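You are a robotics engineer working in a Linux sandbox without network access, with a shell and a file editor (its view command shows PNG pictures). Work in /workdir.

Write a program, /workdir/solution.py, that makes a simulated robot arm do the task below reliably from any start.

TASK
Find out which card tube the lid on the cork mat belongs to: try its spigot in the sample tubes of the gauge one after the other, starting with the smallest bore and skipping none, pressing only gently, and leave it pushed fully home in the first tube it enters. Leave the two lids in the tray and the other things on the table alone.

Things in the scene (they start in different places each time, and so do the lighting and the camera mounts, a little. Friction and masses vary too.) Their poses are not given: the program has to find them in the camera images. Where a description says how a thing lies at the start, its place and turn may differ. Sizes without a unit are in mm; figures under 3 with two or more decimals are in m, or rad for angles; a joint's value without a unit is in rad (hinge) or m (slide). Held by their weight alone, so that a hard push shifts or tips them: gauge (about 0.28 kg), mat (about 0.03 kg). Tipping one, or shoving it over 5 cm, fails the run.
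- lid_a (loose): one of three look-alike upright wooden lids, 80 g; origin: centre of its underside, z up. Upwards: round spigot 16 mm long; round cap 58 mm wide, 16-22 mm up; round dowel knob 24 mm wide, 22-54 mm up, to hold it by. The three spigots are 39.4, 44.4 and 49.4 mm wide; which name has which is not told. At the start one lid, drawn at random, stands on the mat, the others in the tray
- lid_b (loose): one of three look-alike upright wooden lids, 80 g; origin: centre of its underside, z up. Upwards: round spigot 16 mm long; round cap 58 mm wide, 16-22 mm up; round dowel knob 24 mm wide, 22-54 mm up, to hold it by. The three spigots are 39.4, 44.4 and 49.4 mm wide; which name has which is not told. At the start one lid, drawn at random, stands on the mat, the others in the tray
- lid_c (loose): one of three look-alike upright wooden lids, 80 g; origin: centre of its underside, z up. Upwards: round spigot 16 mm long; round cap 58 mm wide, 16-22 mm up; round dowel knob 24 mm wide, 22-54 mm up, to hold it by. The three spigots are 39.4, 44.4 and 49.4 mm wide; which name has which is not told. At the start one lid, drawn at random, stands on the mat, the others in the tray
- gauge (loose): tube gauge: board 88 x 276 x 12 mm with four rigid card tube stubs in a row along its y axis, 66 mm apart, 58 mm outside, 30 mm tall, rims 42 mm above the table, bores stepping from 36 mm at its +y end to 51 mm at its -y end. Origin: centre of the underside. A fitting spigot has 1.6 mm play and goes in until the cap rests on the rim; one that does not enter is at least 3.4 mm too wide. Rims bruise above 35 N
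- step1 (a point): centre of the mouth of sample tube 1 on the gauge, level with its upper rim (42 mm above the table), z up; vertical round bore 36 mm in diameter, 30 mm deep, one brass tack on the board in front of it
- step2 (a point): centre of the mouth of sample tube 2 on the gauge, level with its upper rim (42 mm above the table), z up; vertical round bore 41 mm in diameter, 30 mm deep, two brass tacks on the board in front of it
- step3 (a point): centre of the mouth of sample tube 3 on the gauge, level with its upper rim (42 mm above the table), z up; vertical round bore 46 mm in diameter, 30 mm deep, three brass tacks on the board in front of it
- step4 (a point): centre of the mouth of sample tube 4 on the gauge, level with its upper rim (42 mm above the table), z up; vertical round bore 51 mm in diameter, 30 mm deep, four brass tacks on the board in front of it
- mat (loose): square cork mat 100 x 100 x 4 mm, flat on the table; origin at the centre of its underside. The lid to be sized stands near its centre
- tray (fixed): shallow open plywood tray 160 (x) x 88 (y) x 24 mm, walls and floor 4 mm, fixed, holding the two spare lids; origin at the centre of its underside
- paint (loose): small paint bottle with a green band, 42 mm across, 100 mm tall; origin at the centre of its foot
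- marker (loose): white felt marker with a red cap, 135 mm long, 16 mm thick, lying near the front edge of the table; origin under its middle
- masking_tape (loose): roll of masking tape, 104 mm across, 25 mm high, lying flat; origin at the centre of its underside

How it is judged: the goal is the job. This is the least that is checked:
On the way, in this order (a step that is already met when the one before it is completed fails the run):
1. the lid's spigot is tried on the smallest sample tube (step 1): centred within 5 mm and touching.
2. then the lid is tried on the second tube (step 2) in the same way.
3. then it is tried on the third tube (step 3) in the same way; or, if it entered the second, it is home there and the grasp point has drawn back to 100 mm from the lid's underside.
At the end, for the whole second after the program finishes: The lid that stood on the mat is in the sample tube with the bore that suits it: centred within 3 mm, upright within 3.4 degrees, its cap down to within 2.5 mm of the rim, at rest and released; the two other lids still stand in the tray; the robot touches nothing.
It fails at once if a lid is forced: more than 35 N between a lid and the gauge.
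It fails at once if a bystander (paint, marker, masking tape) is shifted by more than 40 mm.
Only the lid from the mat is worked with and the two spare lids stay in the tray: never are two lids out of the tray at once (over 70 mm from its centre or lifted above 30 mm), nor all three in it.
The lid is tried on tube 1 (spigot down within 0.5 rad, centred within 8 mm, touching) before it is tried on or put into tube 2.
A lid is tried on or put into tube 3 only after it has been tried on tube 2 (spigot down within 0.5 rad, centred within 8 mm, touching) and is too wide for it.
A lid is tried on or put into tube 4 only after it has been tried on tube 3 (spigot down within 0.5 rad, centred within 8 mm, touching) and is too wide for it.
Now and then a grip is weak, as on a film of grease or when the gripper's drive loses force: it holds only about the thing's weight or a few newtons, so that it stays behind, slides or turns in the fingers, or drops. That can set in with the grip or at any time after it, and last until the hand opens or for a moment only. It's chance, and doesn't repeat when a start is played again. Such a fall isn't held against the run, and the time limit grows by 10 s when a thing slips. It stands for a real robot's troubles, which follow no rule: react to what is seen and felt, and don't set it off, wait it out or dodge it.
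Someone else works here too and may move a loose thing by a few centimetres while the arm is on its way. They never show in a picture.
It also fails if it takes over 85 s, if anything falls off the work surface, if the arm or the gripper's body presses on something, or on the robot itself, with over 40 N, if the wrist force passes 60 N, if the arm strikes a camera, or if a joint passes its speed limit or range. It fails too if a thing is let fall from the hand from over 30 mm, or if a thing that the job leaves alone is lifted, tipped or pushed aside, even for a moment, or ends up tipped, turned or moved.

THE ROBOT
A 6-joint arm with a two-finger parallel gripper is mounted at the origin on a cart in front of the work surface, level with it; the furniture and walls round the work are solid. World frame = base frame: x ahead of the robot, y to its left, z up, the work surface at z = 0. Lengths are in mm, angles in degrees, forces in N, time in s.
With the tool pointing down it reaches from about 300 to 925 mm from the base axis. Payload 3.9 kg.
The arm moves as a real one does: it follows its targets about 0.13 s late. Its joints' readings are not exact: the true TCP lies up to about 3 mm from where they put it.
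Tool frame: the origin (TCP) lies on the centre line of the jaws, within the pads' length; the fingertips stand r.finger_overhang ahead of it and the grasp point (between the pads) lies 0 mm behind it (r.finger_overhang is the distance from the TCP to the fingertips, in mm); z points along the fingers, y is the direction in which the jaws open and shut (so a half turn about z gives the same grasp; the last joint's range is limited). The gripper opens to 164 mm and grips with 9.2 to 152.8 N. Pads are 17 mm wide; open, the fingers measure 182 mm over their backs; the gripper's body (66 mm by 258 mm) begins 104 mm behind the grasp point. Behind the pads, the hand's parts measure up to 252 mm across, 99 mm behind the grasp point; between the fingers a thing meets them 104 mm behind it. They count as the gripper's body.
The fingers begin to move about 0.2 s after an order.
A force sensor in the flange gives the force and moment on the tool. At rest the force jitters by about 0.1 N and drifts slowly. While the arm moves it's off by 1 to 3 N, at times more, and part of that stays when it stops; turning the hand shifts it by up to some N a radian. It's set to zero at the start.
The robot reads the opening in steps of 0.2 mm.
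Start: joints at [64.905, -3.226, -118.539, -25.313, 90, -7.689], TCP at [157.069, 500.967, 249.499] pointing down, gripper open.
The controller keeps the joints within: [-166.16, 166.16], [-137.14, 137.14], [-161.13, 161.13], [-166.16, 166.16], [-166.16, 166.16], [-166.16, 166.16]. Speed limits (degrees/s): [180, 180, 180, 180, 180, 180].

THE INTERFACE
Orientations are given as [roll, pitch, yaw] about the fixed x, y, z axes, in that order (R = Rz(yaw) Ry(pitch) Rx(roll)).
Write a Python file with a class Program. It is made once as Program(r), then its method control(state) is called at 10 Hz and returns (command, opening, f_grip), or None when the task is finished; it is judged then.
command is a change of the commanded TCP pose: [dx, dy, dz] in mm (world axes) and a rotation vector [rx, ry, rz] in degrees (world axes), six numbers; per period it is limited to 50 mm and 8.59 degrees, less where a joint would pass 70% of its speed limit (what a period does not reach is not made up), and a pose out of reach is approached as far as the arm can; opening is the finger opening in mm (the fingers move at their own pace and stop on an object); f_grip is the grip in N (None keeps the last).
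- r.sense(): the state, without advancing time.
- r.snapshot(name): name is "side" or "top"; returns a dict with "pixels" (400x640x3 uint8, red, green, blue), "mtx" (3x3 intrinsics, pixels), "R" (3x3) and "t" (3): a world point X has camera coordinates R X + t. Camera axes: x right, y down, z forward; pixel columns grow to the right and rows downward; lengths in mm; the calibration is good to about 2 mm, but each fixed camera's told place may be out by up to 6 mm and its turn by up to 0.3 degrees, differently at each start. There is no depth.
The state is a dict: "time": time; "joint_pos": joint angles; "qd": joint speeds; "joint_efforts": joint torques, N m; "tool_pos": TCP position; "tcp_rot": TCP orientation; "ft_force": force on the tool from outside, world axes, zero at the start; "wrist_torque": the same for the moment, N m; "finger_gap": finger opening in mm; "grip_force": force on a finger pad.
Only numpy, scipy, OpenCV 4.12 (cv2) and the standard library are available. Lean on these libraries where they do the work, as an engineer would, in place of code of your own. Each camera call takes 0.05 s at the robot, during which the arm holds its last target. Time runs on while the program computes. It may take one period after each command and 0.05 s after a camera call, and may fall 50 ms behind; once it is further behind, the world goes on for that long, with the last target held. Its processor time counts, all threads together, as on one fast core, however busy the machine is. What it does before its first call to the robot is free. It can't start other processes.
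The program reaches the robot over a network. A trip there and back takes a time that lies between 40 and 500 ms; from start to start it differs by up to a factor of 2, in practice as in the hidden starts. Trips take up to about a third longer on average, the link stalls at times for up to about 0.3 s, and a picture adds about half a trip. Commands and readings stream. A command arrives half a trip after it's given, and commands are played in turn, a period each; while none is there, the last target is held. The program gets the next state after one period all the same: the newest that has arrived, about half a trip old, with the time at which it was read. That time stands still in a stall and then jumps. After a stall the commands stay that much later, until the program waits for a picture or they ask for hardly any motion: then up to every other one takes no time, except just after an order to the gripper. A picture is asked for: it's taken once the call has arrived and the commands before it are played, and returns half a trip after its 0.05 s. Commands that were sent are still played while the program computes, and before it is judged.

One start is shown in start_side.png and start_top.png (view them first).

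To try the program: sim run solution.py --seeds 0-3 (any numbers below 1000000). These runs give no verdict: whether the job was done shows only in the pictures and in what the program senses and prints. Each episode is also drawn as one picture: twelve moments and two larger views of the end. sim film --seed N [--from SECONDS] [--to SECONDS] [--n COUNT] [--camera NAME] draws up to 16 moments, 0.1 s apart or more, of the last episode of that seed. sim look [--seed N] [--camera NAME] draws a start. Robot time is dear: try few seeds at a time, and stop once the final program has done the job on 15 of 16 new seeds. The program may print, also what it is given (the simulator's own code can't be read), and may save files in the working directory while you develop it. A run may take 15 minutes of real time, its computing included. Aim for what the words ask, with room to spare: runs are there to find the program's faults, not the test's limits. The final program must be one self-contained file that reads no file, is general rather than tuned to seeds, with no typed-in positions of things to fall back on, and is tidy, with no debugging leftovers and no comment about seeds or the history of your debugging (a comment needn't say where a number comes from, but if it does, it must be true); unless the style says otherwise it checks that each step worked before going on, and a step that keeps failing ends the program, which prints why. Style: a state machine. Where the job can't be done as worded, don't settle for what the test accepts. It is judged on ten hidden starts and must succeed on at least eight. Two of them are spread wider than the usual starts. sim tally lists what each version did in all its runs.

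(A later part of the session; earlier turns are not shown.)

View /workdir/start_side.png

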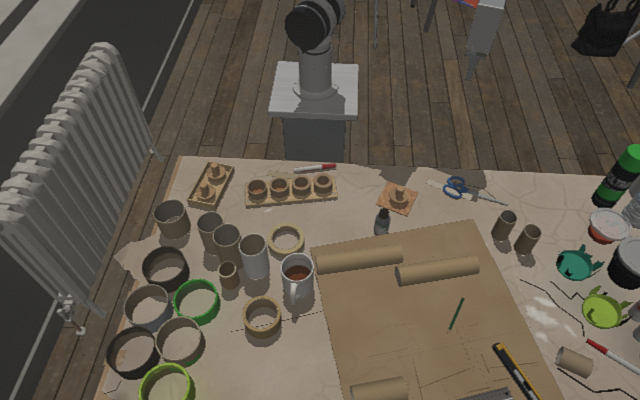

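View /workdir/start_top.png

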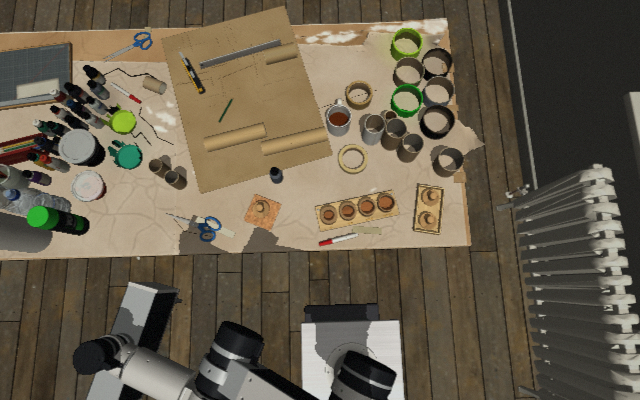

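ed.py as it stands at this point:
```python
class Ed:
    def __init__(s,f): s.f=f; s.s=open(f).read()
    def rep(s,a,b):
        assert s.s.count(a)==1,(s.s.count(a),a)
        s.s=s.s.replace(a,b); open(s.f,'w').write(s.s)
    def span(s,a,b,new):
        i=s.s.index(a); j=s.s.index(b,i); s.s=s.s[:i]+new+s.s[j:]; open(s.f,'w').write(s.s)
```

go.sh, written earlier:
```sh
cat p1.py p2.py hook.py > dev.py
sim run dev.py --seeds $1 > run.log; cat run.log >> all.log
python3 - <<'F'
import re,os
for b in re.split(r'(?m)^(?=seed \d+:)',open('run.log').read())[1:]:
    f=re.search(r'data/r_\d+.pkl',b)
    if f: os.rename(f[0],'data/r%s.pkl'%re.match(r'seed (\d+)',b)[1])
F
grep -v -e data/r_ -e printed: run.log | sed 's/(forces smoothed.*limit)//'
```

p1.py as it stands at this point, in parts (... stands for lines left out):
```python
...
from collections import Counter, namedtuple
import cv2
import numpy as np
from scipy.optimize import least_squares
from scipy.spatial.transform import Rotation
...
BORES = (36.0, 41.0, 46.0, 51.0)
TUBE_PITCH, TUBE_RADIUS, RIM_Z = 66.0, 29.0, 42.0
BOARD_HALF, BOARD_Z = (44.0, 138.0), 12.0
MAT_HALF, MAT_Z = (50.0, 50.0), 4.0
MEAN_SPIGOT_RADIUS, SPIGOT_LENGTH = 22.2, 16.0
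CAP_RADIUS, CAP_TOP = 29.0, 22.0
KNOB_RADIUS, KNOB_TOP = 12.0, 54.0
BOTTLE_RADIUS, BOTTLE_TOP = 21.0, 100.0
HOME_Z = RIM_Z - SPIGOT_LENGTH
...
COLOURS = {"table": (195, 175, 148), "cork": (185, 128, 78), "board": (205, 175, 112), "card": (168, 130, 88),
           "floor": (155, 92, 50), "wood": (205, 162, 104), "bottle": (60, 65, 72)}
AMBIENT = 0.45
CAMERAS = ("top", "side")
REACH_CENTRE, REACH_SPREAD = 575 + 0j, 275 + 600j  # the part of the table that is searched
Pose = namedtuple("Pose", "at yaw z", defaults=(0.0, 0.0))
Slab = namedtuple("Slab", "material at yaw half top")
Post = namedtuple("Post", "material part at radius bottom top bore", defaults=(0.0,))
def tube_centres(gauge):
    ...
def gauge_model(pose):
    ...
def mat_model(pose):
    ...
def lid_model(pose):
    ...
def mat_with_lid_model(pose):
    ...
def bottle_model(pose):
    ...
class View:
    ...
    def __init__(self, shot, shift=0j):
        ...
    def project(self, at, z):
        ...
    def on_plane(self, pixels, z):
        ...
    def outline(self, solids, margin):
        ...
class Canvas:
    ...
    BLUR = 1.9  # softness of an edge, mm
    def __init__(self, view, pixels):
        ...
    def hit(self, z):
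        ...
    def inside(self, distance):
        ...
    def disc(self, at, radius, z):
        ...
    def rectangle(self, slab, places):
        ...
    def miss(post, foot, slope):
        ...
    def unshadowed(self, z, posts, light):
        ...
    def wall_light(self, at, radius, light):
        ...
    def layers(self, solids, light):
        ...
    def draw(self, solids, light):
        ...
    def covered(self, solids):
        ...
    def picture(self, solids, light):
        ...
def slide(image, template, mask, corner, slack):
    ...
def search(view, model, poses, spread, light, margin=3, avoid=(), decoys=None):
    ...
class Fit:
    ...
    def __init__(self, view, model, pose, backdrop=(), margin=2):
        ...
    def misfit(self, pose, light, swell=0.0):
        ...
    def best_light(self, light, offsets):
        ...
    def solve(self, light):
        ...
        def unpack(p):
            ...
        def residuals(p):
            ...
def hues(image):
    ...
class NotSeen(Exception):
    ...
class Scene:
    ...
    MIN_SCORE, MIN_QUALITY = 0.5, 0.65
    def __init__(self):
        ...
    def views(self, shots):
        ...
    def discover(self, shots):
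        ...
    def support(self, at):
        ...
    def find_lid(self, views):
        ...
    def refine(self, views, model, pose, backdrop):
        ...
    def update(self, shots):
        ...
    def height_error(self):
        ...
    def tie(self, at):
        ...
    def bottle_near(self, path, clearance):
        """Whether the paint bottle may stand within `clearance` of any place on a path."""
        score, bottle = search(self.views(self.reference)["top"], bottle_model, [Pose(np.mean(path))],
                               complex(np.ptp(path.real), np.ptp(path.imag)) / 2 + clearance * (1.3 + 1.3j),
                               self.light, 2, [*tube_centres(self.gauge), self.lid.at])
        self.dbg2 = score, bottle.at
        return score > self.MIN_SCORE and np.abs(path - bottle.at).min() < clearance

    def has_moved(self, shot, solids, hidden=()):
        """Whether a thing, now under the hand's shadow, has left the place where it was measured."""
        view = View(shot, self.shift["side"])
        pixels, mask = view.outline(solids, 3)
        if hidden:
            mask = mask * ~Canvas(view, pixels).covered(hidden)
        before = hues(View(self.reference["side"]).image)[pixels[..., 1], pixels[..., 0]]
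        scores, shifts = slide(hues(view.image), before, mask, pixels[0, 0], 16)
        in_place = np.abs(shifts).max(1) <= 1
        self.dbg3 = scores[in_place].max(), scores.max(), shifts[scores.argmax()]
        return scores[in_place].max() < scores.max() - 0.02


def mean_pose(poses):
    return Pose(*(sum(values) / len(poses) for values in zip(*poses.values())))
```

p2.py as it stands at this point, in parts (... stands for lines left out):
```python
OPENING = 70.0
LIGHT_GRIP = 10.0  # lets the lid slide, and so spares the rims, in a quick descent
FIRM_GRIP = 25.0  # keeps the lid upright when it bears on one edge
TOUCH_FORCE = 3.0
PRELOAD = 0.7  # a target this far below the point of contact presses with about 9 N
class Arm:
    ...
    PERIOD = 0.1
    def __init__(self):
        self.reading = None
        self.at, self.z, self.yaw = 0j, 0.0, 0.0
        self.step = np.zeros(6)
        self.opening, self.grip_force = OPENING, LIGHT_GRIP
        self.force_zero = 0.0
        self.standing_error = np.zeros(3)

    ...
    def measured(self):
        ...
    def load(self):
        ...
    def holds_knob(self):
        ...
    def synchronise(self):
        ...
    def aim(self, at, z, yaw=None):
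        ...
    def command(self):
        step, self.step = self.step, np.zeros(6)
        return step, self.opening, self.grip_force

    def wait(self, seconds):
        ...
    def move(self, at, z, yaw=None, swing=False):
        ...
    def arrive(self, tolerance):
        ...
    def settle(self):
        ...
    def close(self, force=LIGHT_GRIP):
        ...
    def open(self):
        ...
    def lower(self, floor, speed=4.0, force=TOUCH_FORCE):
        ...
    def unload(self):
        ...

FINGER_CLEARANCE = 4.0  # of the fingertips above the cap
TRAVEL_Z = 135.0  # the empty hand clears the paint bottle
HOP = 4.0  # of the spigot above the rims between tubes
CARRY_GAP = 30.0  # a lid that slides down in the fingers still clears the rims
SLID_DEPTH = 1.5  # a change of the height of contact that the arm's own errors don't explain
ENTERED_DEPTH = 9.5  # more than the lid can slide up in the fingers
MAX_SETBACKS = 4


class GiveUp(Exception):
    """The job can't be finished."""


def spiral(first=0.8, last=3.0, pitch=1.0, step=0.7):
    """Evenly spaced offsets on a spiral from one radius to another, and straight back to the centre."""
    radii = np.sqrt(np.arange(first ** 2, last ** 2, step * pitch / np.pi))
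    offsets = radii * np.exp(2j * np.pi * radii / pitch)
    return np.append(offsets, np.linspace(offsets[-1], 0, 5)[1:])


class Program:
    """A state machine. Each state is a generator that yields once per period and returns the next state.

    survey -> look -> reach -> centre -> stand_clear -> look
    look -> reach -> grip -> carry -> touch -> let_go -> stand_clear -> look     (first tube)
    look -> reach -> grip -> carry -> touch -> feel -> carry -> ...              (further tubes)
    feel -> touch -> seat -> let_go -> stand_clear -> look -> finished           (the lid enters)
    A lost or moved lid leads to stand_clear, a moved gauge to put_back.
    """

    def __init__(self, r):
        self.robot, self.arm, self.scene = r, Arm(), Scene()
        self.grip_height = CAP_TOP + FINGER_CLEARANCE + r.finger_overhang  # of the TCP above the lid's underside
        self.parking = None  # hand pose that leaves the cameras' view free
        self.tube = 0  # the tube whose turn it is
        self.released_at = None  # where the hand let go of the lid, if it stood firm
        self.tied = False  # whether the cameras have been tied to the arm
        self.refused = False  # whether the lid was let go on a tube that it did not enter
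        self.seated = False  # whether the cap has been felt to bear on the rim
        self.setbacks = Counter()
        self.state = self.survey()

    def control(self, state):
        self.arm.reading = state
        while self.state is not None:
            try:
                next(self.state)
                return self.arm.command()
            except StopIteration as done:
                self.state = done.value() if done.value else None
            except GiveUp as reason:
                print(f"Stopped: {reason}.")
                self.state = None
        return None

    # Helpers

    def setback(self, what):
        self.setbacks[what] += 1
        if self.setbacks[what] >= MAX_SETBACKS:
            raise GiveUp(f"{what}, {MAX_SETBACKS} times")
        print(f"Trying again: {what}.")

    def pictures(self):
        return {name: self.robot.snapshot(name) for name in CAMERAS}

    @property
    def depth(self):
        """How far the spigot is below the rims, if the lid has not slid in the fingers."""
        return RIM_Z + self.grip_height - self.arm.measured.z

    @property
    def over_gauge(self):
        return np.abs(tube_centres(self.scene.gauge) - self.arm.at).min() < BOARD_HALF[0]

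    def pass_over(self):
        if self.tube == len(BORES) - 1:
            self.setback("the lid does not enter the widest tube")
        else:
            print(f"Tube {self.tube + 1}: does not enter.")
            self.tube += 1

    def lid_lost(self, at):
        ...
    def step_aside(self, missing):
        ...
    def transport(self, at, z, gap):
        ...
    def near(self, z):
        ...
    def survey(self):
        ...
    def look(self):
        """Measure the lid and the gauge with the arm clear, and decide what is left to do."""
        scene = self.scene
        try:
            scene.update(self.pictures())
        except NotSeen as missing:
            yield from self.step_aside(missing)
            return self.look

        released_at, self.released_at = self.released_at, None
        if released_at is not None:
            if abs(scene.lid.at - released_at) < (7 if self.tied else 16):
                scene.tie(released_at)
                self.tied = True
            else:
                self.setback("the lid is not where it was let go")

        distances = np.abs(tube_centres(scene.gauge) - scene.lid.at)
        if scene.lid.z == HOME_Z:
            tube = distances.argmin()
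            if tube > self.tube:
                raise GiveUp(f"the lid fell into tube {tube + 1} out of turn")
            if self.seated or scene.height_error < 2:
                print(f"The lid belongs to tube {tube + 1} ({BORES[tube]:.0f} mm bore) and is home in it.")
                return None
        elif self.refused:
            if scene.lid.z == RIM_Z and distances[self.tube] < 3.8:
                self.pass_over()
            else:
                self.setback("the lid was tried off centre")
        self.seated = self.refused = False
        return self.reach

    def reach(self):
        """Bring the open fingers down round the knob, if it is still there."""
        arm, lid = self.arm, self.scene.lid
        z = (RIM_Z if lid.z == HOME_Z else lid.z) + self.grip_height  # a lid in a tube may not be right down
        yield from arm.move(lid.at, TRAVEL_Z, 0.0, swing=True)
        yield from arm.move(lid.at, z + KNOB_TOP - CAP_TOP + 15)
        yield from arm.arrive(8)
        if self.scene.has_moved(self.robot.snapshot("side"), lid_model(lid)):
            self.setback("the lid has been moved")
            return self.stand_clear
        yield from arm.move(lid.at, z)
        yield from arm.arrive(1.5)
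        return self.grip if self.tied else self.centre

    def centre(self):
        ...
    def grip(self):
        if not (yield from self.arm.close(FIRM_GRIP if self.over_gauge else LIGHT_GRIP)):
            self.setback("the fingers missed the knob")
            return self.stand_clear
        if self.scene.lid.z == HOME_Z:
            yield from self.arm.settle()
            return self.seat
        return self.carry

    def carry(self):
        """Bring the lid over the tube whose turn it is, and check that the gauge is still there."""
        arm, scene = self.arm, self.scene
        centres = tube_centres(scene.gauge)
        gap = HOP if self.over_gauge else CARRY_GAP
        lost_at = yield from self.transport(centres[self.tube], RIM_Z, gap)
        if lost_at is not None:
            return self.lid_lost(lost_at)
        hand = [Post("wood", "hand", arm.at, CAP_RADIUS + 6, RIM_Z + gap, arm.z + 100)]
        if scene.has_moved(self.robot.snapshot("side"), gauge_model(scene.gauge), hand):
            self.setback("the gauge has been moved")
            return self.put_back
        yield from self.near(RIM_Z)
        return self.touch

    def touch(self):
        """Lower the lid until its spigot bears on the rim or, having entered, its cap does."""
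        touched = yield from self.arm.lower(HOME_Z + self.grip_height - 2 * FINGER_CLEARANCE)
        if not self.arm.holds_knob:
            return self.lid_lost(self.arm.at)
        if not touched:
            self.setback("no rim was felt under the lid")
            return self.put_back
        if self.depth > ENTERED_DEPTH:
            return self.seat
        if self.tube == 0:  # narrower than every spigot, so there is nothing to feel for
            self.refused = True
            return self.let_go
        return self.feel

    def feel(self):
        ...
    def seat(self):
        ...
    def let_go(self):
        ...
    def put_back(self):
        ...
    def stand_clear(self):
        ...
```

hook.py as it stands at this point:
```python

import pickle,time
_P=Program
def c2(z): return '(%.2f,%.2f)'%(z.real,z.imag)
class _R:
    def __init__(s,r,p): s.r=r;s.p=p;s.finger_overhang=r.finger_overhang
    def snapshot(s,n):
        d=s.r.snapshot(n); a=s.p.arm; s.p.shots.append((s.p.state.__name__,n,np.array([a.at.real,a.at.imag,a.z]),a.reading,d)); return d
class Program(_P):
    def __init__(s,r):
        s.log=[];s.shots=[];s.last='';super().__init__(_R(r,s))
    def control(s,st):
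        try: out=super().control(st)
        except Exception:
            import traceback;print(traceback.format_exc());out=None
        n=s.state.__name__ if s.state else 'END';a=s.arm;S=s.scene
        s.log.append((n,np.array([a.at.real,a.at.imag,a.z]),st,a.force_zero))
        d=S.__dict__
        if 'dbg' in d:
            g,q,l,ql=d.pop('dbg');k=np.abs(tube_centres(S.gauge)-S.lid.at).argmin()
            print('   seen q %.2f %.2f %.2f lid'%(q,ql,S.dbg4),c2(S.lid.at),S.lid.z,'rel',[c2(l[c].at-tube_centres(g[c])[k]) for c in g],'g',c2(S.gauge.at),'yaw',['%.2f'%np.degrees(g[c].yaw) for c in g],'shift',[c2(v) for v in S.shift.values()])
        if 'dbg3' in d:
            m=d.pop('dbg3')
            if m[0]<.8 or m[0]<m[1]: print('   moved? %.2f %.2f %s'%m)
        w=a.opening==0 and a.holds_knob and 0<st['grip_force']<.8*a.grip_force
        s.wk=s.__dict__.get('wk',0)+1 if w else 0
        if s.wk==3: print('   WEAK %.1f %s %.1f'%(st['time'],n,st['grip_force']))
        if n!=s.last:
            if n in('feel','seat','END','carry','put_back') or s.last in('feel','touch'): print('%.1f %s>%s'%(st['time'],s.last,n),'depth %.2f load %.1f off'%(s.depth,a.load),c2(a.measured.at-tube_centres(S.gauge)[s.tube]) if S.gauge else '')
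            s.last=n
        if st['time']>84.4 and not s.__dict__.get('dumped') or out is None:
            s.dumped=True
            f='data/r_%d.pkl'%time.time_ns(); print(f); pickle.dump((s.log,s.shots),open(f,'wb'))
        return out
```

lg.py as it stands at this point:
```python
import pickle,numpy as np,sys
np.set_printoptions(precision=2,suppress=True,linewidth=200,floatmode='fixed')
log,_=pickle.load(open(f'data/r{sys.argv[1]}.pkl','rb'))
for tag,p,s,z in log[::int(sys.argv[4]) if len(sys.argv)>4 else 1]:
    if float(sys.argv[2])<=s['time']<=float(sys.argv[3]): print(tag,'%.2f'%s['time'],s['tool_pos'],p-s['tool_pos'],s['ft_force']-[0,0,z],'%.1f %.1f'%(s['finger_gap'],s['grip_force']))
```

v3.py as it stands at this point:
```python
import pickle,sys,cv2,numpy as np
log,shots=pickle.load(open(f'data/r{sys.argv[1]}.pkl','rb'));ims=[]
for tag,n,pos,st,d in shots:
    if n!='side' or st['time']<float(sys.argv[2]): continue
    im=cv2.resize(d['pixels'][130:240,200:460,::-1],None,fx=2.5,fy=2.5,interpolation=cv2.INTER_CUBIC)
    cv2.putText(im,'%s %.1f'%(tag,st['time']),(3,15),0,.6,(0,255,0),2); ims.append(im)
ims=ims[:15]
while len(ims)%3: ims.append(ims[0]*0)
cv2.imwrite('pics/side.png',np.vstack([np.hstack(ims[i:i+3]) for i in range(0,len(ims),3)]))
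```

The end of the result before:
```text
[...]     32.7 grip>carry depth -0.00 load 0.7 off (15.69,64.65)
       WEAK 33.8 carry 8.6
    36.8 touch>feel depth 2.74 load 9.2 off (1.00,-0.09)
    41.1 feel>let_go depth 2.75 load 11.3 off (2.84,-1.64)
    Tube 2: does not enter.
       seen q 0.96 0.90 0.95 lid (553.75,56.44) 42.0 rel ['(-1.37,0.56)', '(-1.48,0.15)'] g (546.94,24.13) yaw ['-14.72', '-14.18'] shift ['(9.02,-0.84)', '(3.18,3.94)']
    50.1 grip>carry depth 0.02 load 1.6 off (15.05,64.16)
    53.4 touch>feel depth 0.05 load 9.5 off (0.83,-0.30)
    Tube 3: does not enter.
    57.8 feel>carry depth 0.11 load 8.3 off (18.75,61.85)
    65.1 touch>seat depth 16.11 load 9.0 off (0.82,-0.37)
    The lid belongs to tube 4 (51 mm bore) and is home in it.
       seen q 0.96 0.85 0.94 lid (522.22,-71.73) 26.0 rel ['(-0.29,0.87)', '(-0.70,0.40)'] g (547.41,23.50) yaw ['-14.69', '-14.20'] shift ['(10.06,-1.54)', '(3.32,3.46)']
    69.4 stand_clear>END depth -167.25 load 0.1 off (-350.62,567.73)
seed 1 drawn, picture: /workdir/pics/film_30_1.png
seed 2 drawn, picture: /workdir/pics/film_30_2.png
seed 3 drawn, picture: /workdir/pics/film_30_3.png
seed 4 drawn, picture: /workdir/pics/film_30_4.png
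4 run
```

```bash
cd /workdir; python3 - <<'E'
from ed import Ed
e=Ed('p1.py')
e.span('    def has_moved','\n\ndef mean_pose','''    def displacement(self, shot, solids, hidden=()):
        """How far a thing, now in the hand's shadow, has moved since it was measured, and the score of the match."""
        view = View(shot, self.shift["side"])
        pixels, mask = view.outline(solids, 3)
        if hidden:
            mask = mask * ~Canvas(view, pixels).covered(hidden)
        before = hues(View(self.reference["side"]).image)[pixels[..., 1], pixels[..., 0]]
        scores, shifts = slide(hues(view.image), before, mask, pixels[0, 0], 20)
        peak = np.abs(shifts - shifts[scores.argmax()]).max(1) <= 2
        shift = np.average(shifts[peak], 0, np.exp((scores[peak] - scores.max()) / 0.02))
        anchor = view.project(solids[0].at, HOME_Z)
        self.dbg3 = scores.max(), complex(view.on_plane(anchor + shift, HOME_Z)) - solids[0].at
        return complex(view.on_plane(anchor + shift, HOME_Z)) - solids[0].at, scores.max()
''')
e=Ed('p2.py')
e.rep('''        if self.scene.has_moved(self.robot.snapshot("side"), lid_model(lid)):
''','''        moved, _ = self.scene.displacement(self.robot.snapshot("side"), lid_model(lid))
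        if abs(moved) > 2 * NOTICEABLE:
''')
e.rep("MAX_SETBACKS = 4\n","NOTICEABLE = 3.0  # the least move that shows reliably in the hand's shadow\nMAX_SETBACKS = 4\n")
e.span('    def carry','    def touch','''    def carry(self):
        """Bring the lid over the tube whose turn it is."""
        target = tube_centres(self.scene.gauge)[self.tube] + self.gauge_moved
        lost_at = yield from self.transport(target, RIM_Z, HOP if self.on_gauge else CARRY_GAP)
        if lost_at is not None:
            return self.lid_lost(lost_at)
        detour = self.check_gauge()
        if detour:
            return detour
        yield from self.near(RIM_Z)
        return self.touch

''')
e.rep('''        if self.tube == 0:  # narrower than every spigot, so there is nothing to feel for
            self.refused = True
            return self.let_go
        return self.feel
''','''        detour = self.check_gauge() if abs(self.depth) < SLID_DEPTH else None
        if detour:
            return detour
        self.refused = self.tube == 0  # narrower than every spigot, so there is nothing to feel for
        return self.let_go if self.refused or self.gauge_moved else self.feel
''')
e.span('    @property\n    def over_gauge','    def pass_over','''    @property
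    def on_gauge(self):
        """Whether the lid is down at the rims."""
        centres = tube_centres(self.scene.gauge) + self.gauge_moved
        return np.abs(centres - self.arm.at).min() < 2 * TUBE_RADIUS and abs(self.depth) < 2 * HOP

    def check_gauge(self):
        """The state to go to if the gauge has been moved, else None."""
        arm, scene = self.arm, self.scene
        hidden = [Post("wood", "hand", arm.at, CAP_RADIUS + 6, arm.z - self.grip_height, arm.z + 100),
                  *lid_model(scene.lid)]
        moved, score = scene.displacement(self.robot.snapshot("side"), gauge_model(scene.gauge), hidden)
        if abs(moved - self.gauge_moved) < NOTICEABLE and score > 0.6:
            return None
        self.setback("the gauge has been moved")
        self.gauge_moved = moved
        return self.carry if score > 0.85 else self.put_back

''')
e.rep("self.over_gauge","self.on_gauge")
e.rep("        self.tied = False","        self.gauge_moved = 0j  # since the last look\n        self.tied = False")
e.rep("        released_at, self.released_at = self.released_at, None\n","        self.gauge_moved = 0j\n        released_at, self.released_at = self.released_at, None\n")
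e.rep("a moved gauge to put_back.","a moved gauge to carry or, if it can't be followed, to put_back.")
e.rep('''        step, self.step = self.step, np.zeros(6)
        return step, self.opening, self.grip_force
''','''        """This period's command. The fingers squeeze harder while the force on their pads falls short."""
        share = self.reading["grip_force"] / self.grip_force
        if self.opening > 0 or not self.holds_knob or share > 2.5:
            self.squeeze = 1.0
        elif 0 < share < 0.7:
            self.squeeze = 3.0
        step, self.step = self.step, np.zeros(6)
        return step, self.opening, self.grip_force * self.squeeze
''')
e.rep("self.opening, self.grip_force = OPENING, LIGHT_GRIP","self.opening, self.grip_force, self.squeeze = OPENING, LIGHT_GRIP, 1.0")
e=Ed('hook.py')
e.rep("if m[0]<.8 or m[0]<m[1]: print('   moved? %.2f %.2f %s'%m)","if m[0]<.88 or abs(m[1])>1.8: print('   %.1f moved? %.2f %s'%(st['time'],m[0],c2(m[1])),n)")
e.rep("0<st['grip_force']<.8*a.grip_force","a.squeeze>1")
e.rep("if s.wk==3:","if s.wk in(1,8,20):")
E
bash go.sh 5-12 | cut -c1-190
```

```text
seed 5: ran (57.16 s, 4.32 s of it while the program computed)
  peaks : {'wrist_N': 11.87, 'joint_speed': 0.49}
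       seen q 0.96 0.90 0.93 lid (458.27,297.50) 4.0 rel ['(-121.65,197.40)', '(-124.37,197.77)'] g (568.51,1.75) yaw ['-7.61', '-7.21'] shift ['(0.00,-0.00)', '(0.00,0.00)']
       seen q 0.96 0.90 0.95 lid (458.27,297.50) 4.0 rel ['(-123.82,196.25)', '(-126.66,195.99)'] g (570.74,3.21) yaw ['-7.61', '-7.21'] shift ['(0.75,1.08)', '(3.70,1.84)']
    18.7 grip>carry depth 37.55 load 0.4 off (-125.01,196.47)
    24.9 touch>let_go depth -0.04 load 9.6 off (0.89,0.05)
    Tube 1: does not enter.
       seen q 0.95 0.87 0.95 lid (583.51,101.39) 42.0 rel ['(-0.29,-0.04)', '(-1.20,-0.01)'] g (571.48,3.24) yaw ['-7.64', '-7.19'] shift ['(2.32,1.32)', '(3.64,1.73)']
    34.5 grip>carry depth -0.04 load 1.2 off (7.80,65.39)
    38.0 touch>feel depth 0.06 load 10.0 off (0.98,-0.10)
    Tube 2: does not enter.
    42.7 feel>carry depth 0.09 load 8.4 off (10.29,64.13)
    50.0 touch>seat depth 16.11 load 11.5 off (0.91,-0.26)
    The lid belongs to tube 3 (46 mm bore) and is home in it.
       seen q 0.95 0.89 0.96 lid (567.22,-29.49) 26.0 rel ['(0.28,0.14)', '(-1.08,0.27)'] g (571.93,3.03) yaw ['-7.66', '-7.32'] shift ['(3.44,0.91)', '(4.19,1.37)']
    54.6 stand_clear>END depth -167.64 load 0.5 off (-397.26,526.59)
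seed 6: ran (48.48 s, 4.11 s of it while the program computed)
  peaks : {'wrist_N': 11.64, 'joint_speed': 0.51}
       seen q 0.95 0.92 0.89 lid (450.76,398.16) 4.0 rel ['(-93.95,333.88)', '(-91.83,331.73)'] g (536.26,-33.37) yaw ['-4.16', '-4.40'] shift ['(1.73,4.56)', '(-1.73,-4.56)']
       seen q 0.95 0.93 0.91 lid (450.76,398.16) 4.0 rel ['(-91.18,335.65)', '(-89.34,333.62)'] g (533.63,-35.20) yaw ['-4.15', '-4.41'] shift ['(0.37,1.86)', '(-5.66,-5.53)']
    18.0 grip>carry depth 37.53 load 0.5 off (-90.02,335.00)
    24.7 touch>let_go depth 0.13 load 8.8 off (0.86,0.01)
    Tube 1: does not enter.
       seen q 0.93 0.87 0.90 lid (541.02,63.52) 42.0 rel ['(-0.67,1.20)', '(-1.92,0.21)'] g (534.92,-35.90) yaw ['-4.20', '-4.36'] shift ['(-0.03,1.70)', '(-2.94,-6.86)']
    33.8 grip>carry depth -0.01 load 1.5 off (3.66,66.51)
    41.3 touch>seat depth 16.00 load 12.2 off (1.14,-0.29)
    The lid belongs to tube 2 (41 mm bore) and is home in it.
       seen q 0.94 0.79 0.93 lid (537.38,-2.99) 26.0 rel ['(0.33,0.06)', '(-0.82,0.19)'] g (535.17,-36.03) yaw ['-4.17', '-4.39'] shift ['(0.21,2.11)', '(-2.45,-7.47)']
    45.8 stand_clear>END depth -165.48 load 1.7 off (-355.82,495.50)
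seed 7: ran (46.43 s, 4.31 s of it while the program computed)
  peaks : {'wrist_N': 11.06, 'joint_speed': 0.46}
       seen q 0.95 0.93 0.94 lid (515.50,269.14) 4.0 rel ['(35.88,136.54)', '(35.05,135.76)'] g (464.02,35.30) yaw ['-9.31', '-9.31'] shift ['(-1.97,-0.13)', '(1.97,0.13)']
       seen q 0.96 0.94 0.95 lid (515.50,269.14) 4.0 rel ['(34.99,136.48)', '(34.22,136.01)'] g (464.88,35.20) yaw ['-9.31', '-9.31'] shift ['(-1.00,-0.18)', '(2.74,0.02)']
    18.4 grip>carry depth 37.50 load 1.2 off (34.80,136.60)
    24.4 touch>let_go depth 0.23 load 9.4 off (0.79,0.10)
    Tube 1: does not enter.
       seen q 0.95 0.82 0.93 lid (480.90,132.90) 42.0 rel ['(-0.08,0.04)', '(-0.64,-0.10)'] g (465.25,35.23) yaw ['-9.30', '-9.31'] shift ['(-0.58,0.08)', '(3.01,-0.18)']
       31.0 moved? 0.92 (2.12,-0.10) reach
    32.7 grip>carry depth -0.04 load 1.8 off (10.34,65.14)
    40.0 touch>seat depth 16.09 load 12.1 off (0.93,-0.07)
    The lid belongs to tube 2 (41 mm bore) and is home in it.
       seen q 0.95 0.80 0.96 lid (470.59,67.80) 26.0 rel ['(0.15,-0.02)', '(-1.27,-0.18)'] g (465.81,35.33) yaw ['-9.31', '-9.30'] shift ['(-0.38,0.08)', '(3.99,-0.05)']
    44.0 stand_clear>END depth -166.55 load 0.7 off (-298.34,425.70)
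seed 8: ran (49.73 s, 4.67 s of it while the program computed)
  peaks : {'wrist_N': 11.49, 'joint_speed': 0.47}; upsets: ['gauge was moved 16 mm at 20.4 s']
       seen q 0.96 0.90 0.95 lid (487.86,234.43) 4.0 rel ['(-62.66,122.10)', '(-63.29,122.80)'] g (567.61,14.41) yaw ['9.81', '9.70'] shift ['(-1.78,-1.60)', '(1.78,1.60)']
       6.0 moved? 0.72 (-0.81,2.25) reach
       seen q 0.96 0.90 0.92 lid (487.86,234.43) 4.0 rel ['(-65.02,118.54)', '(-65.49,118.29)'] g (569.89,18.44) yaw ['9.81', '9.70'] shift ['(0.71,2.06)', '(3.90,6.03)']
       17.4 moved? 0.71 (-1.05,1.93) reach
    19.4 grip>carry depth 37.52 load 0.6 off (-65.05,118.76)
    Trying again: the gauge has been moved.
       20.9 moved? 0.93 (9.65,13.04) carry
       21.7 moved? 0.92 (9.68,12.93) carry
       26.1 moved? 0.92 (9.75,12.80) let_go
    26.1 touch>let_go depth -0.03 load 10.5 off (10.55,13.16)
    Tube 1: does not enter.
       seen q 0.95 0.86 0.93 lid (562.76,129.05) 42.0 rel ['(0.22,-0.59)', '(-0.46,-0.43)'] g (579.61,31.98) yaw ['9.73', '9.73'] shift ['(1.02,2.66)', '(4.81,6.36)']
       33.3 moved? 0.82 (-0.19,0.09) reach
    35.2 grip>carry depth -0.00 load 1.2 off (-11.27,64.53)
    42.6 touch>seat depth 16.05 load 12.2 off (1.13,-0.05)
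    The lid belongs to tube 2 (41 mm bore) and is home in it.
       seen q 0.95 0.82 0.94 lid (574.04,64.51) 26.0 rel ['(0.20,-0.06)', '(-1.27,0.10)'] g (580.19,31.97) yaw ['9.82', '9.77'] shift ['(1.65,2.71)', '(5.90,6.40)']
    46.9 stand_clear>END depth -165.28 load 1.1 off (-393.96,430.03)
seed 9: ran (62.97 s, 8.31 s of it while the program computed)
  peaks : {'wrist_N': 12.84, 'joint_speed': 0.47}; upsets: ['gauge was moved 22 mm at 19.9 s']
       seen q 0.97 0.93 0.90 lid (505.52,367.17) 4.0 rel ['(28.86,220.17)', '(25.37,218.41)'] g (495.17,50.31) yaw ['9.41', '10.08'] shift ['(-3.89,-0.21)', '(3.89,0.21)']
       seen q 0.97 0.94 0.92 lid (505.52,367.17) 4.0 rel ['(31.56,221.02)', '(26.45,220.29)'] g (493.28,48.94) yaw ['9.41', '10.08'] shift ['(-7.96,-2.10)', '(4.19,-0.64)']
    18.6 grip>carry depth 37.49 load 0.6 off (29.23,221.01)
    Trying again: the gauge has been moved.
       20.4 moved? 0.71 (-17.56,-10.52) put_back
    20.4 carry>put_back depth -30.35 load -1.0 off (0.28,1.14)
       seen q 0.96 0.94 0.91 lid (511.16,370.49) 4.0 rel ['(56.15,234.89)', '(51.05,233.95)'] g (474.30,38.49) yaw ['9.41', '10.06'] shift ['(-7.89,-2.10)', '(4.17,-0.16)']
       WEAK 34.9 carry 6.5
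    34.9 grip>carry depth 38.02 load 0.6 off (53.63,234.34)
    Trying again: the lid slipped out of the fingers.
       seen q 0.96 0.93 0.93 lid (510.32,369.75) 4.0 rel ['(55.08,234.09)', '(50.70,233.26)'] g (474.16,38.49) yaw ['9.39', '10.07'] shift ['(-7.89,-2.10)', '(4.17,-0.16)']
    44.4 grip>carry depth 38.05 load 0.5 off (52.91,233.62)
    50.6 touch>let_go depth 0.43 load 11.3 off (1.00,0.13)
    Trying again: can't make out an upright lid.
       seen q 0.94 0.35 0.87 lid (457.43,136.07) 42.27370574346543 rel ['(5.42,2.25)', '(1.51,-0.37)'] g (474.00,38.51) yaw ['9.44', '10.15'] shift ['(-7.89,-2.10)', '(4.17,-0.16)']
    Trying again: can't make out an upright lid.
       seen q 0.94 0.36 0.87 lid (457.43,136.07) 42.27370574346543 rel ['(5.53,2.27)', '(1.53,-0.35)'] g (474.01,38.52) yaw ['9.45', '10.15'] shift ['(-7.89,-2.10)', '(4.17,-0.16)']
    Trying again: can't make out an upright lid.
       seen q 0.94 0.35 0.87 lid (457.43,136.07) 42.27370574346543 rel ['(5.45,2.28)', '(1.53,-0.35)'] g (474.01,38.51) yaw ['9.45', '10.15'] shift ['(-7.89,-2.10)', '(4.17,-0.16)']
    Stopped: can't make out an upright lid, 4 times.
       seen q 0.94 0.36 0.87 lid (457.43,136.07) 42.27370574346543 rel ['(5.49,2.16)', '(1.48,-0.37)'] g (474.01,38.51) yaw ['9.44', '10.15'] shift ['(-7.89,-2.10)', '(4.17,-0.16)']
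    60.3 look>END depth -170.11 load -0.5 off (-530.95,383.44)
seed 10: ran (56.39 s, 4.08 s of it while the program computed)
  peaks : {'wrist_N': 18.2, 'joint_speed': 0.5}
       seen q 0.95 0.79 0.95 lid (479.12,234.13) 4.0 rel ['(-44.00,196.45)', '(-46.68,196.75)'] g (503.79,-59.29) yaw ['-12.21', '-11.90'] shift ['(-2.09,1.17)', '(2.09,-1.17)']
       5.5 moved? 0.73 (-0.36,-1.63) reach
       seen q 0.95 0.79 0.91 lid (479.12,234.13) 4.0 rel ['(-46.81,200.40)', '(-48.91,200.83)'] g (506.31,-63.30) yaw ['-12.21', '-11.90'] shift ['(0.24,-1.64)', '(4.79,-6.36)']
       16.9 moved? 0.83 (-0.31,-0.04) reach
    18.7 grip>carry depth 37.49 load 0.5 off (-47.65,200.99)
    24.7 touch>let_go depth 0.04 load 8.3 off (0.62,-0.02)
    Tube 1: does not enter.
       seen q 0.94 0.81 0.95 lid (526.99,33.51) 42.0 rel ['(-0.10,-0.09)', '(-0.78,0.46)'] g (506.73,-63.48) yaw ['-12.21', '-11.92'] shift ['(1.33,-1.64)', '(4.71,-6.54)']
    34.0 grip>carry depth 0.02 load 1.2 off (13.35,64.73)
    37.3 touch>feel depth 0.09 load 10.7 off (0.85,-0.27)
    Tube 2: does not enter.
    41.9 feel>carry depth 0.16 load 8.1 off (15.32,62.64)
    49.4 touch>seat depth 16.11 load 13.5 off (1.17,-0.50)
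    The lid belongs to tube 3 (46 mm bore) and is home in it.
       seen q 0.94 0.82 0.96 lid (499.83,-95.75) 26.0 rel ['(0.07,-0.40)', '(-1.27,0.15)'] g (507.33,-63.36) yaw ['-12.22', '-11.93'] shift ['(2.12,-1.58)', '(5.35,-6.47)']
    53.8 stand_clear>END depth -165.62 load 0.7 off (-316.96,586.27)
seed 11: ran (72.43 s, 4.52 s of it while the program computed)
  peaks : {'wrist_N': 13.4, 'joint_speed': 0.54}
       seen q 0.96 0.94 0.91 lid (449.76,353.03) 4.0 rel ['(-117.40,209.64)', '(-117.44,209.60)'] g (539.87,48.25) yaw ['-16.18', '-15.83'] shift ['(5.62,-1.08)', '(-5.62,1.08)']
       seen q 0.96 0.94 0.92 lid (449.76,353.03) 4.0 rel ['(-120.86,206.68)', '(-120.65,206.92)'] g (543.20,51.07) yaw ['-16.20', '-15.83'] shift ['(8.67,1.67)', '(-2.03,3.97)']
    17.7 grip>carry depth 37.53 load 0.5 off (-120.55,207.14)
    24.1 touch>let_go depth -0.05 load 8.9 off (0.94,-0.01)
    Tube 1: does not enter.
       seen q 0.95 0.85 0.90 lid (570.51,146.23) 42.0 rel ['(-0.39,0.32)', '(0.10,0.68)'] g (543.38,50.57) yaw ['-16.24', '-15.74'] shift ['(8.79,1.25)', '(-1.72,3.31)']
       WEAK 33.1 carry 2.0
    33.1 grip>carry depth -0.01 load 1.0 off (18.05,63.88)
       WEAK 33.8 carry 1.5
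       WEAK 35.2 touch 1.5
    37.2 touch>feel depth 2.68 load 7.0 off (0.95,0.03)
       WEAK 39.0 feel 4.8
       WEAK 39.7 feel 5.4
       WEAK 41.6 let_go 5.3
    41.6 feel>let_go depth 2.69 load 10.2 off (1.78,-0.87)
    Tube 2: does not enter.
       seen q 0.95 0.90 0.88 lid (552.47,82.29) 42.0 rel ['(0.91,-0.49)', '(1.29,0.04)'] g (542.27,50.80) yaw ['-16.21', '-15.82'] shift ['(7.95,1.44)', '(-3.15,3.48)']
    50.4 grip>carry depth -0.07 load 0.6 off (19.35,63.19)
    53.6 touch>feel depth 0.04 load 8.4 off (0.79,-0.14)
    Tube 3: does not enter.
    58.4 feel>carry depth 0.10 load 9.2 off (19.94,62.21)
    65.9 touch>seat depth 16.13 load 12.6 off (1.08,-0.41)
    The lid belongs to tube 4 (51 mm bore) and is home in it.
       seen q 0.95 0.72 0.81 lid (514.96,-44.36) 26.0 rel ['(0.52,0.54)', '(-0.24,-0.11)'] g (542.53,50.46) yaw ['-16.39', '-16.11'] shift ['(8.33,0.48)', '(-2.49,3.53)']
    70.2 stand_clear>END depth -166.32 load 0.7 off (-337.23,537.71)
seed 12: ran (47.13 s, 3.79 s of it while the program computed)
  peaks : {'wrist_N': 11.04, 'joint_speed': 0.5}
       seen q 0.95 0.85 0.91 lid (469.45,355.26) 4.0 rel ['(-99.14,190.04)', '(-100.70,188.90)'] g (550.38,68.63) yaw ['-11.32', '-10.80'] shift ['(-1.73,-3.01)', '(1.73,3.01)']
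       seen q 0.95 0.86 0.95 lid (469.45,355.26) 4.0 rel ['(-100.92,190.95)', '(-102.71,189.50)'] g (552.28,67.87) yaw ['-11.32', '-10.80'] shift ['(-0.83,-3.53)', '(4.69,2.03)']
    17.0 grip>carry depth 37.50 load 1.0 off (-101.57,190.60)
    24.1 touch>let_go depth 2.69 load 7.5 off (0.70,0.08)
    Tube 1: does not enter.
       seen q 0.94 0.82 0.93 lid (571.26,165.04) 42.0 rel ['(-0.87,0.37)', '(-1.00,0.25)'] g (553.24,67.56) yaw ['-11.33', '-10.75'] shift ['(0.83,-3.18)', '(5.08,1.13)']
    33.1 grip>carry depth 0.00 load 0.8 off (11.71,65.08)
    40.5 touch>seat depth 16.08 load 11.4 off (1.14,-0.01)
    The lid belongs to tube 2 (41 mm bore) and is home in it.
       seen q 0.94 0.78 0.93 lid (559.56,99.95) 26.0 rel ['(-0.45,-0.59)', '(-0.82,-0.01)'] g (553.87,67.86) yaw ['-11.33', '-10.79'] shift ['(1.66,-2.59)', '(5.36,1.03)']
    44.6 stand_clear>END depth -164.44 load 1.8 off (-376.43,393.08)
seed 5 drawn, picture: /workdir/pics/film_38_5.png
seed 6 drawn, picture: /workdir/pics/film_38_6.png
seed 7 drawn, picture: /workdir/pics/film_38_7.png
seed 8 drawn, picture: /workdir/pics/film_38_8.png
seed 9 drawn, picture: /workdir/pics/film_38_9.png
seed 10 drawn, picture: /workdir/pics/film_38_10.png
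seed 11 drawn, picture: /workdir/pics/film_38_11.png
seed 12 drawn, picture: /workdir/pics/film_38_12.png
8 run
```

```bash
cd /workdir; cat > v4.py <<'E'
from p1 import *
import pickle,sys
log,shots=pickle.load(open(f'data/r{sys.argv[1]}.pkl','rb'));ims=[]
at=complex(sys.argv[2])
for tag,n,pos,st,d in shots:
    if not any(abs(st['time']-float(t))<1 for t in sys.argv[3:]): continue
    u,v=View(d).project(at,50).astype(int)
    im=cv2.resize(d['pixels'][v-30:v+30,u-40:u+40,::-1],None,fx=8,fy=8,interpolation=cv2.INTER_CUBIC)
    cv2.putText(im,'%s %.1f'%(tag,st['time']),(3,15),0,.6,(0,255,0),2); ims.append(im)
ims=ims[:9]
while len(ims)%3: ims.append(ims[0]*0)
cv2.imwrite('pics/side.png',np.vstack([np.hstack(ims[i:i+3]) for i in range(0,len(ims),3)]))
E
python3 v4.py 9 457+136j 20 50 54; python3 lg.py 9 34.4 36.4; python3 lg.py 11 32.7 35.5 2
```

View /workdir/pics/side.png

```text
grip 34.41 [511.45 370.86  41.64] [-0.29 -0.38 -0.64] [-3.16 -2.91  0.53] 58.6 0.0
grip 34.50 [511.43 370.87  41.59] [-0.27 -0.38 -0.59] [-3.31 -2.81  0.33] 45.4 0.0
grip 34.61 [511.39 370.90  41.54] [-0.23 -0.41 -0.54] [-3.08 -2.58  0.42] 29.3 0.0
grip 34.69 [511.40 370.87  41.55] [-0.24 -0.39 -0.55] [-3.44 -2.68  0.81] 23.7 10.0
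grip 34.81 [511.39 370.83  41.51] [-0.23 -0.34 -0.51] [-3.34 -2.30  0.68] 23.7 10.0
carry 34.91 [511.41 370.84  41.54] [-0.24 -0.35  6.53] [-3.05 -2.67  0.64] 23.9 6.5
carry 35.00 [511.43 370.81  41.51] [-0.27 -0.32 23.42] [-3.09 -2.57  0.92] 23.9 6.4
carry 35.10 [511.16 370.68  41.84] [ 0.01 -0.20 43.23] [-3.21 -2.27 -1.16] 23.9 6.4
carry 35.20 [509.81 369.95  46.86] [ 1.35  0.53 55.06] [-4.47 -3.37 -2.96] 23.9 6.4
carry 35.30 [510.19 370.22  61.21] [ 0.98  0.27 47.79] [-2.95 -2.46 -1.11] 23.7 6.4
carry 35.41 [510.77 370.50  81.10] [-1.11 -6.57 27.90] [-3.15 -2.37  0.07] 7.4 0.0
carry 35.51 [511.24 370.75  97.32] [ -5.66 -24.65  11.68] [-3.07 -2.97  1.54] 0.9 0.0
carry 35.61 [511.04 369.77 106.19] [-11.45 -49.92   2.81] [-4.43 -1.99  0.01] 0.4 0.0
carry 35.70 [510.14 363.93 109.07] [-17.84 -75.96  -0.07] [-2.34  0.53  1.05] 0.4 0.0
carry 35.80 [506.14 348.08 108.98] [-21.78 -94.81   0.02] [-2.70 -0.32  0.77] 0.4 0.0
carry 35.91 [500.43 321.87 109.14] [ -24.00 -103.29   -0.14] [-3.50 -0.32  0.60] 0.4 0.0
carry 36.01 [493.79 291.41 109.22] [ -24.64 -104.70   -0.22] [-3.61 -1.07  0.56] 0.4 0.0
carry 36.11 [486.30 257.81 109.32] [-23.16 -97.37  -0.32] [-1.90 -2.11  0.19] 0.4 0.0
carry 36.21 [478.58 223.86 109.39] [-19.52 -81.23  -0.39] [-3.61 -2.96 -0.13] 0.4 0.0
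carry 36.31 [471.21 192.41 109.33] [-13.65 -56.34  -0.33] [-4.02 -2.68  0.68] 0.4 0.0
grip 32.82 [570.73 146.65  79.47] [-0.22 -0.42 -0.47] [-2.13  1.51  0.70] 29.3 0.0
grip 33.01 [570.71 146.56  79.47] [-0.20 -0.33 -0.47] [-2.06  1.68  1.20] 23.4 25.0
carry 33.21 [570.65 146.61  79.43] [-0.14 -0.38  3.57] [-2.04  1.72  0.93] 23.9 1.5
carry 33.42 [569.75 146.46  80.16] [ -5.59 -22.74   2.84] [-1.91  1.61 -0.08] 23.9 1.5
carry 33.62 [568.39 137.82  83.26] [-14.05 -48.88  -0.26] [-1.40  3.92  0.71] 23.9 1.5
carry 33.82 [559.51 106.31  83.36] [ -7.04 -24.02  -0.36] [-1.89  1.95  0.14] 23.9 1.5
carry 34.02 [553.39  84.68  83.43] [-0.92 -2.40 -0.43] [-2.24  0.76  0.54] 23.9 1.5
carry 34.38 [552.69  82.59  83.46] [-0.22 -0.30 -0.46] [-2.14  2.05  0.50] 23.9 1.5
carry 34.58 [552.63  82.65  83.42] [-0.16 -0.36 -0.42] [-1.90  1.81  0.72] 23.9 1.5
touch 34.73 [552.62  82.67  83.40] [-0.15 -0.38 -1.20] [-1.94  1.77 -0.12] 23.9 1.5
touch 34.98 [552.71  82.69  83.50] [-0.24 -0.41 -2.10] [-1.77  2.34 -0.08] 23.9 1.5
touch 35.17 [552.85  82.65  83.30] [-0.38 -0.36 -2.13] [-2.10  2.23  0.09] 23.9 1.5
touch 35.38 [552.71  82.64  82.17] [-0.24 -0.36 -1.81] [-1.76  2.13  0.11] 23.9 1.5
```

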